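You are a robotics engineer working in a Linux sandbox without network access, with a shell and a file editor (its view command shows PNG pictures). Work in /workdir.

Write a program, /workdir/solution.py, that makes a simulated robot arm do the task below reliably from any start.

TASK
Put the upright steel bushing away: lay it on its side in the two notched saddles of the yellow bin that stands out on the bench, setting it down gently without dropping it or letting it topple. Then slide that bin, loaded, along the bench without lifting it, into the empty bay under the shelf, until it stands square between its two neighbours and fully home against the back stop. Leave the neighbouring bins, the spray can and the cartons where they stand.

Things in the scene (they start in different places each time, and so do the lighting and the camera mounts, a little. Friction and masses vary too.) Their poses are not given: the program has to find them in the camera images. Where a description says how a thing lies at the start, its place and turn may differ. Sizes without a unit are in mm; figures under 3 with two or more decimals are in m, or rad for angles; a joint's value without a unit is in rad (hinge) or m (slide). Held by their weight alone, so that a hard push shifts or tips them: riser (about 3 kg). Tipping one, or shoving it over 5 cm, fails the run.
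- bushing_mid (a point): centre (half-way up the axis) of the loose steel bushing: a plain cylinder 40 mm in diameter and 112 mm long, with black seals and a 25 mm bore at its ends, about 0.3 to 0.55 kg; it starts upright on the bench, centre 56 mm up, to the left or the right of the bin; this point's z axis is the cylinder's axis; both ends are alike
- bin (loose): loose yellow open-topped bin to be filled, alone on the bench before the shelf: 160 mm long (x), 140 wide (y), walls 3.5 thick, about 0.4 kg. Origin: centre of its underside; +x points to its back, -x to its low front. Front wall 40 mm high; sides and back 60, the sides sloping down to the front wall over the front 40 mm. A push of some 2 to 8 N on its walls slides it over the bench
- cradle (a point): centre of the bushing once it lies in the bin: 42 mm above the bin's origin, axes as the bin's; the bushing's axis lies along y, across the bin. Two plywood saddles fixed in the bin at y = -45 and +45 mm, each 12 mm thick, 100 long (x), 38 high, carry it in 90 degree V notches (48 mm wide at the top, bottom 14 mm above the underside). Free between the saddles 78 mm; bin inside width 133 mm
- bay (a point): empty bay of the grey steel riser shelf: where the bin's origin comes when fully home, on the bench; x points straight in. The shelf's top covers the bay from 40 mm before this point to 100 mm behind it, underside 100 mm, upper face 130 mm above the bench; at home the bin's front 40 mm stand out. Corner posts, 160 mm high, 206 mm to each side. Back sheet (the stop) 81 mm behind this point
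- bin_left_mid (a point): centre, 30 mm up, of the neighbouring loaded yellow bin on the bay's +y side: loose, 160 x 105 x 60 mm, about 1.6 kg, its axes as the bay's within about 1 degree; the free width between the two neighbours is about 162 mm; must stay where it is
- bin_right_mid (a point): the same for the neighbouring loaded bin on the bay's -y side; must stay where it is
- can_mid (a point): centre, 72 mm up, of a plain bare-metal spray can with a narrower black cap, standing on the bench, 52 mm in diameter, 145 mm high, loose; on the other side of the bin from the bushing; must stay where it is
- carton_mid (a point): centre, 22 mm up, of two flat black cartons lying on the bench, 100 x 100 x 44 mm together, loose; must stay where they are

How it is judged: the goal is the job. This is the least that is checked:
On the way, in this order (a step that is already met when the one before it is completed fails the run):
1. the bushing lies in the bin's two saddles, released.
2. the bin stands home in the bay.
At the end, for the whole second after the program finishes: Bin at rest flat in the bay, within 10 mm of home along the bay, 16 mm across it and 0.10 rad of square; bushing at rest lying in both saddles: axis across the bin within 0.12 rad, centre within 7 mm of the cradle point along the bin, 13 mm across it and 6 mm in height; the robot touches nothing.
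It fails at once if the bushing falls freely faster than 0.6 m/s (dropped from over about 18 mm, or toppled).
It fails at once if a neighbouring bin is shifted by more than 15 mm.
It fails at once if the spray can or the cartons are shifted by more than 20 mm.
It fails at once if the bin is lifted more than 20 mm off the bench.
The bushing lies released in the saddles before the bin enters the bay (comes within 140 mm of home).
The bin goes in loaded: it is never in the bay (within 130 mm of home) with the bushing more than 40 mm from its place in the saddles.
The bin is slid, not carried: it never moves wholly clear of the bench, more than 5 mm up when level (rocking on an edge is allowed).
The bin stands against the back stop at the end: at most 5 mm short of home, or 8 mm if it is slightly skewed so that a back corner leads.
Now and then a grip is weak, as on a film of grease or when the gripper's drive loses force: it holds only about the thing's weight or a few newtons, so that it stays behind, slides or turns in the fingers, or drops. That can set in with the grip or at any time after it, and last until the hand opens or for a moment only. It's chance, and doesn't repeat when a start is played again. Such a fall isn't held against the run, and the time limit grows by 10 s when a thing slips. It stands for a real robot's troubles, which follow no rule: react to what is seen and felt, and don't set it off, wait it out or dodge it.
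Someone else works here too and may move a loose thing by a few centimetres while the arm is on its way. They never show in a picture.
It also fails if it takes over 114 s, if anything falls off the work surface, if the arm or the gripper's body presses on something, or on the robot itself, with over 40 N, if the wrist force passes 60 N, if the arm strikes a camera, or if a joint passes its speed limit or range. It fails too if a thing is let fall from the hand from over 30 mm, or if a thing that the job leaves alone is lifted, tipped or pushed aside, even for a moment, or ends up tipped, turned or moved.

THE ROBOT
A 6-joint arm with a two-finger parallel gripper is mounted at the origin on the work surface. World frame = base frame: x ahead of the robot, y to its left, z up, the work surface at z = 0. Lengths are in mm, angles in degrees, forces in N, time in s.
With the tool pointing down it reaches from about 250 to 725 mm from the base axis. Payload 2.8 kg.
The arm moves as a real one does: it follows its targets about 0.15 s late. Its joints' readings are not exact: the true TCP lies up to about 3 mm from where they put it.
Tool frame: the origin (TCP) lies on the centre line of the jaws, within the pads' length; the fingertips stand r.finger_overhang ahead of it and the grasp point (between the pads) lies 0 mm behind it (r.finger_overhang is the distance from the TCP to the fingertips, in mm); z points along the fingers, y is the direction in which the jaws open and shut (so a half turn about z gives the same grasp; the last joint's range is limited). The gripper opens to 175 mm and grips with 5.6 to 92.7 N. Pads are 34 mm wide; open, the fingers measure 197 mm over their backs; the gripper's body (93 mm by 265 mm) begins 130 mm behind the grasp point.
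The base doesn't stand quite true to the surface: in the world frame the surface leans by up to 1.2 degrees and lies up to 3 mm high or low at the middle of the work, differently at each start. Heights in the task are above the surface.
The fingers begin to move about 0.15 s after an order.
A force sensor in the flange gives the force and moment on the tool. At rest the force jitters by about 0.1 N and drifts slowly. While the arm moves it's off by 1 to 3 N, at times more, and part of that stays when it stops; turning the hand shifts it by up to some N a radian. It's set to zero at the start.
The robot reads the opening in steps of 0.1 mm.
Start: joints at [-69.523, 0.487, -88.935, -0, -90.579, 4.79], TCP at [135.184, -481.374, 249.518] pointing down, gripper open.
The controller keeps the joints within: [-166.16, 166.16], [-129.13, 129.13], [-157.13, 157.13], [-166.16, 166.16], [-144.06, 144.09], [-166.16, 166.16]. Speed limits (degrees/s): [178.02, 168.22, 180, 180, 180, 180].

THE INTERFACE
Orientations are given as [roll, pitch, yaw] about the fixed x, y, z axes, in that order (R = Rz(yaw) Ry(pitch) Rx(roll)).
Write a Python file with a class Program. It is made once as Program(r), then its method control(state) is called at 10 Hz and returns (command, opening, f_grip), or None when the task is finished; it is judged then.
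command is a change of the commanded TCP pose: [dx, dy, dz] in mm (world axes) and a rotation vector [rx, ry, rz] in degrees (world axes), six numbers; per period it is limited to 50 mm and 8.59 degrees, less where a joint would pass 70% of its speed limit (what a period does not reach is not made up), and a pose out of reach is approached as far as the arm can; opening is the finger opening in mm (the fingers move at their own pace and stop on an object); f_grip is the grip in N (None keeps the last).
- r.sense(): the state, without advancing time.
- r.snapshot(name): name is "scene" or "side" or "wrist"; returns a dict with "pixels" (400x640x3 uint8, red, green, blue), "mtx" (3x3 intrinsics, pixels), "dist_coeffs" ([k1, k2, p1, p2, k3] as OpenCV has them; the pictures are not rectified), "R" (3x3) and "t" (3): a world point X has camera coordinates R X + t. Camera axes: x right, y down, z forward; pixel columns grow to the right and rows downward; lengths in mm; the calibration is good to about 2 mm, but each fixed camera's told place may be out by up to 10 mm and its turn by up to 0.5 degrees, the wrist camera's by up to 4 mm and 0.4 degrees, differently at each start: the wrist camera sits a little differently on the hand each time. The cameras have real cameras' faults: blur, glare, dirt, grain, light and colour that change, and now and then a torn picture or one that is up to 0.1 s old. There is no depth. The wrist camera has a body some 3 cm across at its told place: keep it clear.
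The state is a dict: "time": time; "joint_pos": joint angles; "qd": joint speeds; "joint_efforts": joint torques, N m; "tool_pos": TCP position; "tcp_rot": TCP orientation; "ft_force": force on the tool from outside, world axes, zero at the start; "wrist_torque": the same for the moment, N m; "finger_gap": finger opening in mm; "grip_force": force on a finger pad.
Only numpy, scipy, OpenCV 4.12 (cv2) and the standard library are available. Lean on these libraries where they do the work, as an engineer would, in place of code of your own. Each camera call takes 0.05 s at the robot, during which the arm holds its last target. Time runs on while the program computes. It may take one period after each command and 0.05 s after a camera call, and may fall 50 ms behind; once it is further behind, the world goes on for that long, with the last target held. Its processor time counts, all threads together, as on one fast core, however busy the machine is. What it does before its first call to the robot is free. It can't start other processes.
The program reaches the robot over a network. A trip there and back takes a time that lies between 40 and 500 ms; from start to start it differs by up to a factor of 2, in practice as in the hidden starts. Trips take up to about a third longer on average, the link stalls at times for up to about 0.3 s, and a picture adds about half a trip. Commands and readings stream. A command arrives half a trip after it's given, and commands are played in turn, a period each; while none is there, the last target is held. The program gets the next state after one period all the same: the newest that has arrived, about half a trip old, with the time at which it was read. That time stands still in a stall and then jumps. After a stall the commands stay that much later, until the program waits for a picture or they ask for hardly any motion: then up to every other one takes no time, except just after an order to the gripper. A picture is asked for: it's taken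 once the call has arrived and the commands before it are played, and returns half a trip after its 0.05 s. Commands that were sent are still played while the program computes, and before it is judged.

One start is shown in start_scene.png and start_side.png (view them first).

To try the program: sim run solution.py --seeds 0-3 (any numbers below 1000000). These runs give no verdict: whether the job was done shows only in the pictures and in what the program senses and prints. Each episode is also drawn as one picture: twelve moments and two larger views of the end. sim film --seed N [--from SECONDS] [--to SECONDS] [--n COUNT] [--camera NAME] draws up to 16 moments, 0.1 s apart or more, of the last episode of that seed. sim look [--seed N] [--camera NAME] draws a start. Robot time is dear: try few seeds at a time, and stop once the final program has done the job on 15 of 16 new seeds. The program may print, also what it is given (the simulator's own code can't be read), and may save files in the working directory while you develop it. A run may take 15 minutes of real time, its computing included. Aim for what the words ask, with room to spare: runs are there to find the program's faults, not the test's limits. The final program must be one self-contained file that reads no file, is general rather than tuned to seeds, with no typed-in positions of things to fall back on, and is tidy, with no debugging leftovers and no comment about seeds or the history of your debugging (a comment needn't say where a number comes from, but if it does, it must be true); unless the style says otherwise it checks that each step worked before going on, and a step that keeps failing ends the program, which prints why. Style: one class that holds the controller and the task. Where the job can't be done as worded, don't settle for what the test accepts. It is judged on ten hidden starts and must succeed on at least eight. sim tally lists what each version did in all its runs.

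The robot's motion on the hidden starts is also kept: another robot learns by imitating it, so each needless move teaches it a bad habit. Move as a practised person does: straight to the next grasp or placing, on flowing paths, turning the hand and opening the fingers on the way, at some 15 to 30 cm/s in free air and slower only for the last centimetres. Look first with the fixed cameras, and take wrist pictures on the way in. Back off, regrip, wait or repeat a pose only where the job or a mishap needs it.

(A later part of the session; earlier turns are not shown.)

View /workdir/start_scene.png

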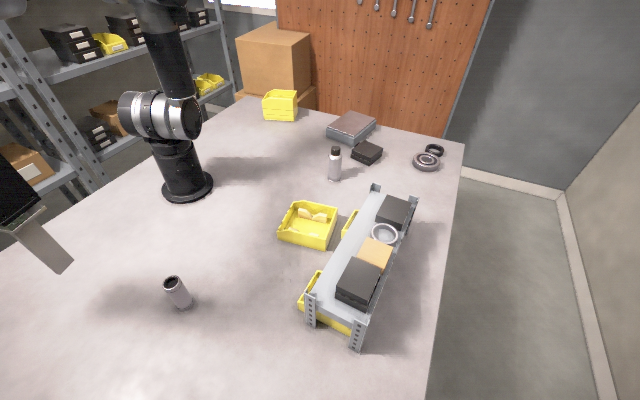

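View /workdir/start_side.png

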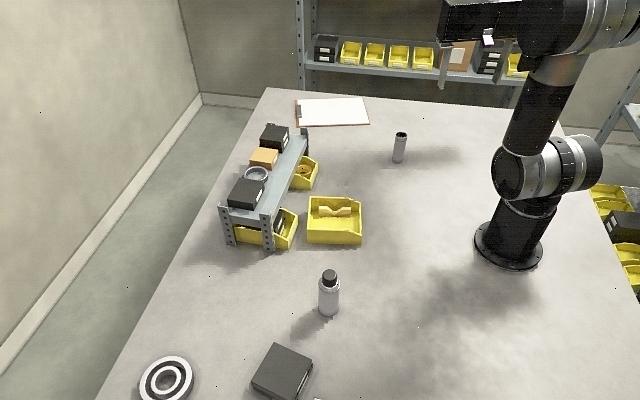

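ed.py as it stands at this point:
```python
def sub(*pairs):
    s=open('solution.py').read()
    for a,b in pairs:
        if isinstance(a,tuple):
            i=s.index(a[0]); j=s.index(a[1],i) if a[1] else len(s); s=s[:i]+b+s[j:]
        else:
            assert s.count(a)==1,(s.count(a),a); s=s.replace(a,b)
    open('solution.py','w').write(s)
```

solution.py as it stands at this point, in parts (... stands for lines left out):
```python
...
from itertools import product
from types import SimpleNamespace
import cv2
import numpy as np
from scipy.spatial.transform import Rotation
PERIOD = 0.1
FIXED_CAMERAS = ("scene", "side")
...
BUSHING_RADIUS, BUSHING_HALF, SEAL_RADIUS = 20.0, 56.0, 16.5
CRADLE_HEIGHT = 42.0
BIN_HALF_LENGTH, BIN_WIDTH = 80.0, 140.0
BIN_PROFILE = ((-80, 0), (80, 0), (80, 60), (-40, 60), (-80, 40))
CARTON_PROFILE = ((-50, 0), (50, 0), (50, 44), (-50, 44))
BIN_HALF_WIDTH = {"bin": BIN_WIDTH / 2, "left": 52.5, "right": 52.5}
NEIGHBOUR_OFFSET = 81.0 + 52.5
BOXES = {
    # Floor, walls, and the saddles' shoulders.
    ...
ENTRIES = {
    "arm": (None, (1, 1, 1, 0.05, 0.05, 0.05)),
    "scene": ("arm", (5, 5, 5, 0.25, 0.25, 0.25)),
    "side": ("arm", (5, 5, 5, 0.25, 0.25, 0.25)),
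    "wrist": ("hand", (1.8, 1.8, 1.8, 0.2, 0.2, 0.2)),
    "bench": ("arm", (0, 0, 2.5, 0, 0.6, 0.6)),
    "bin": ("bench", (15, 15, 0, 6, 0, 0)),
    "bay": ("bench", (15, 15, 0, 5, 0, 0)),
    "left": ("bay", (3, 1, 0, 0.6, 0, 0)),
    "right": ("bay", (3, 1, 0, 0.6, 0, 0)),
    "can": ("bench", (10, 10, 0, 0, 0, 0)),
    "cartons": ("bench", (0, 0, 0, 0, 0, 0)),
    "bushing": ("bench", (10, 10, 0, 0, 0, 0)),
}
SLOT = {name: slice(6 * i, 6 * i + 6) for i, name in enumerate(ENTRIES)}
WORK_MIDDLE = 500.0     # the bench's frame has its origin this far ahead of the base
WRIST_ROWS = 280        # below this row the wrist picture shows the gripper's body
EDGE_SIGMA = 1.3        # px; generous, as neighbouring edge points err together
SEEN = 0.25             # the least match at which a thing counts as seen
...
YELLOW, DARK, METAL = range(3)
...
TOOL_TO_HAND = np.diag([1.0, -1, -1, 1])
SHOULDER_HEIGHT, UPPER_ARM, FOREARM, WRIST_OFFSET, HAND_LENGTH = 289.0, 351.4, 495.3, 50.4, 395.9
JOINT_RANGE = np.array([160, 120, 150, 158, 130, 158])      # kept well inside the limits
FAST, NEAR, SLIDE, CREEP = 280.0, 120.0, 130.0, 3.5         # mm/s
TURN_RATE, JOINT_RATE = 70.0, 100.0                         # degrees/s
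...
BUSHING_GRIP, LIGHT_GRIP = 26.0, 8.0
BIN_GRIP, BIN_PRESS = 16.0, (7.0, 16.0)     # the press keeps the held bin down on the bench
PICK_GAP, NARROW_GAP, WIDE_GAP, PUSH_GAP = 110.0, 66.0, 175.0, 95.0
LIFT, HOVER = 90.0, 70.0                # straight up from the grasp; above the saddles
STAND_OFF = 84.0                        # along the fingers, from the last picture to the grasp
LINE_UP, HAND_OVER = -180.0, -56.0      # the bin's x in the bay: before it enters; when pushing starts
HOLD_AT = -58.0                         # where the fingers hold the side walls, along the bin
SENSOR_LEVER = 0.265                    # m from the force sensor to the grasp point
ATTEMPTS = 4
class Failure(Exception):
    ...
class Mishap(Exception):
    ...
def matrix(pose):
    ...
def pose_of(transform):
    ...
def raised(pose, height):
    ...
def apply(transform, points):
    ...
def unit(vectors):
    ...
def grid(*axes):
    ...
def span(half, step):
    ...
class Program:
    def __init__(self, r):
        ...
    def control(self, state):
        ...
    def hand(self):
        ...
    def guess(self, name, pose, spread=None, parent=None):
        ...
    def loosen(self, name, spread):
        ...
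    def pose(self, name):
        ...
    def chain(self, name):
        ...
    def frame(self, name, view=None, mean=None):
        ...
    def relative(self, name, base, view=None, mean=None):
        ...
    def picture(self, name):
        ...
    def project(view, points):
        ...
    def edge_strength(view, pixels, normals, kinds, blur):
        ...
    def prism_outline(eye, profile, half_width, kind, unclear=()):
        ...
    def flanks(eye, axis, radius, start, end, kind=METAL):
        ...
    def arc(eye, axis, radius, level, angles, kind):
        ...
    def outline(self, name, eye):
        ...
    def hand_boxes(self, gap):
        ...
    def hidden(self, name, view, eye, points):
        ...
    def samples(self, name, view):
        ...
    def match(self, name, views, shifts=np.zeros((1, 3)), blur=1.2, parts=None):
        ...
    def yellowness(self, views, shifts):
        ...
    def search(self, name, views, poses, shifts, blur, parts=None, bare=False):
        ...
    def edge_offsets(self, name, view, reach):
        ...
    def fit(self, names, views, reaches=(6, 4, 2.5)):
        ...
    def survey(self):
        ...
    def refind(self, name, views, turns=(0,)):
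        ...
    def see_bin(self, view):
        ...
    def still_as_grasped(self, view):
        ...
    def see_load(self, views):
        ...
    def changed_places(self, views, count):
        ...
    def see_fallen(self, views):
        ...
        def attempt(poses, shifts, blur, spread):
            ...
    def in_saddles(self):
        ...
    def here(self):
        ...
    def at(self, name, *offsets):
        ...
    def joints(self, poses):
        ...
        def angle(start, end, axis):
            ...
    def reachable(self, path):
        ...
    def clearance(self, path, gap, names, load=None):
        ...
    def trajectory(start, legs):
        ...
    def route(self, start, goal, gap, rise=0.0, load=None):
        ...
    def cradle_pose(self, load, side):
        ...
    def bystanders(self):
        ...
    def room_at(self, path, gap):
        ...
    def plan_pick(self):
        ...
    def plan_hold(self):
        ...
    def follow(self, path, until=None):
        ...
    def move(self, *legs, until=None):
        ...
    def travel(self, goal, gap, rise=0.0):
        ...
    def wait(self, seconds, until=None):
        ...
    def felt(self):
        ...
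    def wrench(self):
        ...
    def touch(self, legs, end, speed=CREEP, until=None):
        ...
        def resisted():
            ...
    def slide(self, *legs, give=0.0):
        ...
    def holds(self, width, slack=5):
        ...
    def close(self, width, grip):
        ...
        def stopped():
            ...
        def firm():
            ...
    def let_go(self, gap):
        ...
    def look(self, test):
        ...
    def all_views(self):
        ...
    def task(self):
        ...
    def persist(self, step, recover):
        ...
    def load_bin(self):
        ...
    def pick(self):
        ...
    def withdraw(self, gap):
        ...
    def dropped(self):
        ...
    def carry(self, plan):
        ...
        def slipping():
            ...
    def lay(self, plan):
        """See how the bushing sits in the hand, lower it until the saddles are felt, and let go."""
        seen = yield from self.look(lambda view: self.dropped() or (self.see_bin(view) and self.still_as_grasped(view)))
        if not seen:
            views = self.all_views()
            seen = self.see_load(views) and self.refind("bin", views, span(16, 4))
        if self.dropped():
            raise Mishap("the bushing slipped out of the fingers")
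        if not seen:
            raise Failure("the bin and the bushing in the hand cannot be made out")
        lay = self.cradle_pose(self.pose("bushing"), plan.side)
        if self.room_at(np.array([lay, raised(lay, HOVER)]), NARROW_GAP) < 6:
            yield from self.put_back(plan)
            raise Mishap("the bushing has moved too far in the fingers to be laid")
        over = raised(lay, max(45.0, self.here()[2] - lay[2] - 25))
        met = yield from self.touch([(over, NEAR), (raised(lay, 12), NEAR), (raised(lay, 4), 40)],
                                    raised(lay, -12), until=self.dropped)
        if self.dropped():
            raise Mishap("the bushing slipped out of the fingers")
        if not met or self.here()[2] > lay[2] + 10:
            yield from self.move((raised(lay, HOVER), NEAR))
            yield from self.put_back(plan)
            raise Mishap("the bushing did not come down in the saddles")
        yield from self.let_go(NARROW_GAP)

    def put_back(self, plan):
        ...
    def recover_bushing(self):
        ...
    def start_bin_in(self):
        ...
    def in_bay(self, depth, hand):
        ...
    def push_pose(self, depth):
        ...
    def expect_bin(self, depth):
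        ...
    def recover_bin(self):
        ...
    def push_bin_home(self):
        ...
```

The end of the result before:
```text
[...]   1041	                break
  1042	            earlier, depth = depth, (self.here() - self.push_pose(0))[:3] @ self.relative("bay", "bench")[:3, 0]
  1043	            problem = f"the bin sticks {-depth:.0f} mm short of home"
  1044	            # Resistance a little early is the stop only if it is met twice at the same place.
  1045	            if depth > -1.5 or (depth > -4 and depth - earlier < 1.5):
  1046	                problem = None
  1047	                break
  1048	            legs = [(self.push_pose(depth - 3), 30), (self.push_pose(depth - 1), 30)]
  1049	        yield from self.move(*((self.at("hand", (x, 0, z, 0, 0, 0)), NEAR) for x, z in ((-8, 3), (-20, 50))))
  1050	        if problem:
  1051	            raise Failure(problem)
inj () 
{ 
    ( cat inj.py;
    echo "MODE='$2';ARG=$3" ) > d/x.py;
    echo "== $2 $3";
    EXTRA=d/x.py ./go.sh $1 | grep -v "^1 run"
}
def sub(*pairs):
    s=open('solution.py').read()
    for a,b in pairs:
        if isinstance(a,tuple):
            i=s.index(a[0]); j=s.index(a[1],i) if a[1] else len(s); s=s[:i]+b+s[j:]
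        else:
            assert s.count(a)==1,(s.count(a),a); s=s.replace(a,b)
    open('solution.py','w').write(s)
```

```bash
cd /workdir && python3 - <<'E'
from ed import sub
sub(("""        if not seen:
            views = self.all_views()
            seen = self.see_load(views)""","""        if not seen:
            # If it has slid, its lower end may rest on the bin: lift it clear before looking again.
            yield from self.move((raised(self.here(), 60), NEAR), until=self.dropped)
            views = self.all_views()
            seen = self.see_load(views)"""))
E
cat inj.py | head -60; source inj.sh; inj 0 drop 21
```

```text
_P=Program
class Program(_P):
    n=0; done=False; k=0; picks=0
    def pick(s):
        s.picks+=1
        p=yield from _P.pick(s)
        if MODE=='slid' and s.picks==1: yield from s.move((raised(s.here(),ARG),60)); yield from s.wait(.3)
        return p
    def control(s,st):
        w=' '.join(s.log[-1]['w']) if s.log else ''
        key={'drop':'carry','stay':'carry','bin':'slide','slid':'zzz'}[MODE]
        act=False
        if key in w and 'close' not in w and not s.done:
            s.n+=1
        if MODE=='drop': act=ARG<=s.n and s.k<3 
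        if MODE=='stay':
            act=s.n>0 and not s.done and (ARG==0 or s.n<ARG)
            if 'let_go' in w and s.n: s.done=True; act=False
        if MODE=='bin':
            if 'let_go' in w and s.n: s.done=True
            act=s.n>=ARG and not s.done
        o=_P.control(s,st)
        if o and act:
            s.k+=1
            return o[0],{'drop':46,'stay':41,'bin':142}[MODE],o[2]
        return o
== drop 21
seed 0: ran (48.13 s, 2.48 s of it while the program computed)
  peaks (forces smoothed over 0.04 s; joint_speed as a share of its limit): {'wrist_N': 15.93, 'joint_speed': 0.41}
  printed:
      look 5.8 True bin 0.00 bushing 0.83 bin [-205.  -140.3   -4.1] bu bench [ 59.3 306.   56.    0.  -90. ]
      look 10.9 False bin 0.68 bushing 0.01 bin [-201.  -144.6   -3.6] bu hand [ -0.2  -0.    4.   -0.  -45.1]
      look 11.5 False bin 0.70 bushing 0.01 bin [-200.9 -144.6   -3.6] bu hand [ -0.2  -0.    4.   -0.  -45.1]
      touch True 8.7 past brink t=19.0
    20.5 s: the bushing has moved too far in the fingers to be laid; trying again
      look 21.1 True bin 0.41 bushing 0.70 bin [-201.  -144.6   -3.6] bu bench [ 58.4 298.8  56.    0.  -90. ]
      look 24.0 True bin 0.00 bushing 0.76 bin [-200.9 -144.5   -3.6] bu bench [ 57.6 303.9  56.    0.  -90. ]
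      look 29.3 True bin 0.68 bushing 0.82 bin [-201.  -144.5   -3.6] bu hand [  0.6   0.    5.   -0.  -45.8]
      touch True 2.1 past brink t=31.5
      look 35.5 True bin 0.68 bushing 0.70 bin [-200.2 -146.    -3.4] bu bin [-0.2 -0.2 42.  90.  -0. ]
      look 39.4 True bin 0.52 bushing 0.75 bin [-181.6   -4.5   -0.3] bu bin [ 0.   0.3 42.  90.  -0. ]
      touch True 3.2 past brink t=45.7
    Done: the loaded bin stands home in its bay.
seed 0 drawn, picture: /workdir/pics/film_101_0.png
```

View /workdir/pics/film_101_0.png

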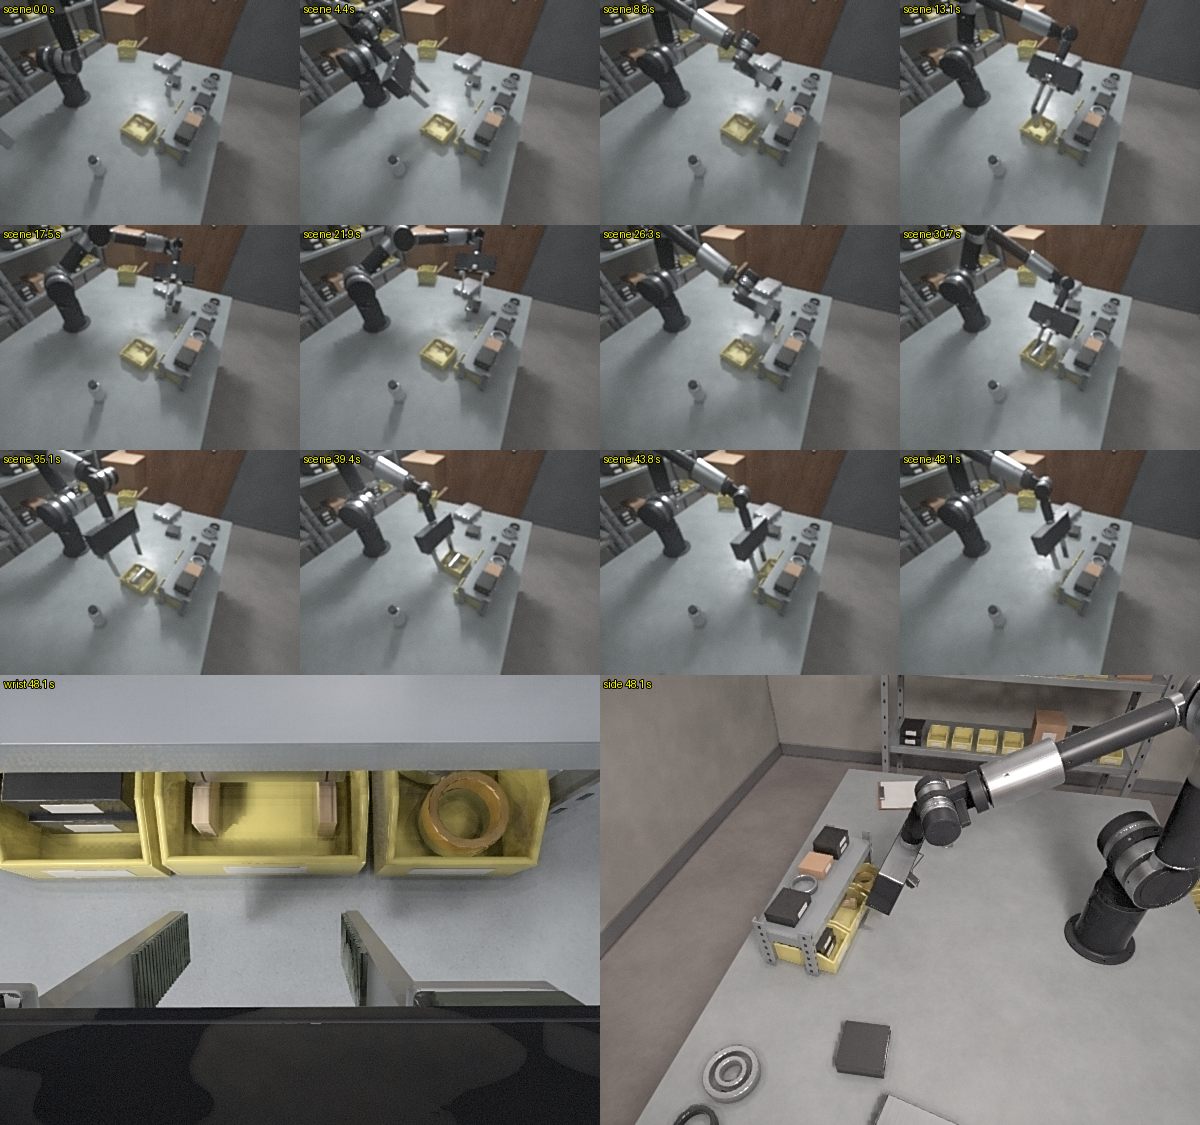

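```bash
cd /workdir && md5sum solution.py && sim run solution.py --seeds 200-203
```

```text
0a52b1200029fba4b67774bb72285a30  solution.py
seed 200: ran (29.48 s, 1.32 s of it while the program computed)
  peaks (forces smoothed over 0.04 s; joint_speed as a share of its limit): {'wrist_N': 18.17, 'joint_speed': 0.43}
  printed:
    Done: the loaded bin stands home in its bay.
seed 201: ran (28.22 s, 1.32 s of it while the program computed)
  peaks (forces smoothed over 0.04 s; joint_speed as a share of its limit): {'wrist_N': 13.46, 'joint_speed': 0.39}
  printed:
    Done: the loaded bin stands home in its bay.
seed 202: ran (27.5 s, 1.3 s of it while the program computed)
  peaks (forces smoothed over 0.04 s; joint_speed as a share of its limit): {'wrist_N': 15.78, 'joint_speed': 0.52}
  printed:
    Done: the loaded bin stands home in its bay.
seed 203: ran (28.14 s, 1.27 s of it while the program computed)
  peaks (forces smoothed over 0.04 s; joint_speed as a share of its limit): {'wrist_N': 18.32, 'joint_speed': 0.4}; upsets: ['bushing was moved 23 mm at 4.7 s']
  printed:
    Done: the loaded bin stands home in its bay.
seed 200 drawn, picture: /workdir/pics/film_105_200.png
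seed 201 drawn, picture: /workdir/pics/film_105_201.png
seed 202 drawn, picture: /workdir/pics/film_105_202.png
seed 203 drawn, picture: /workdir/pics/film_105_203.png
4 run
```

View /workdir/pics/film_105_200.png

View /workdir/pics/film_105_201.png

View /workdir/pics/film_105_202.png

View /workdir/pics/film_105_203.png

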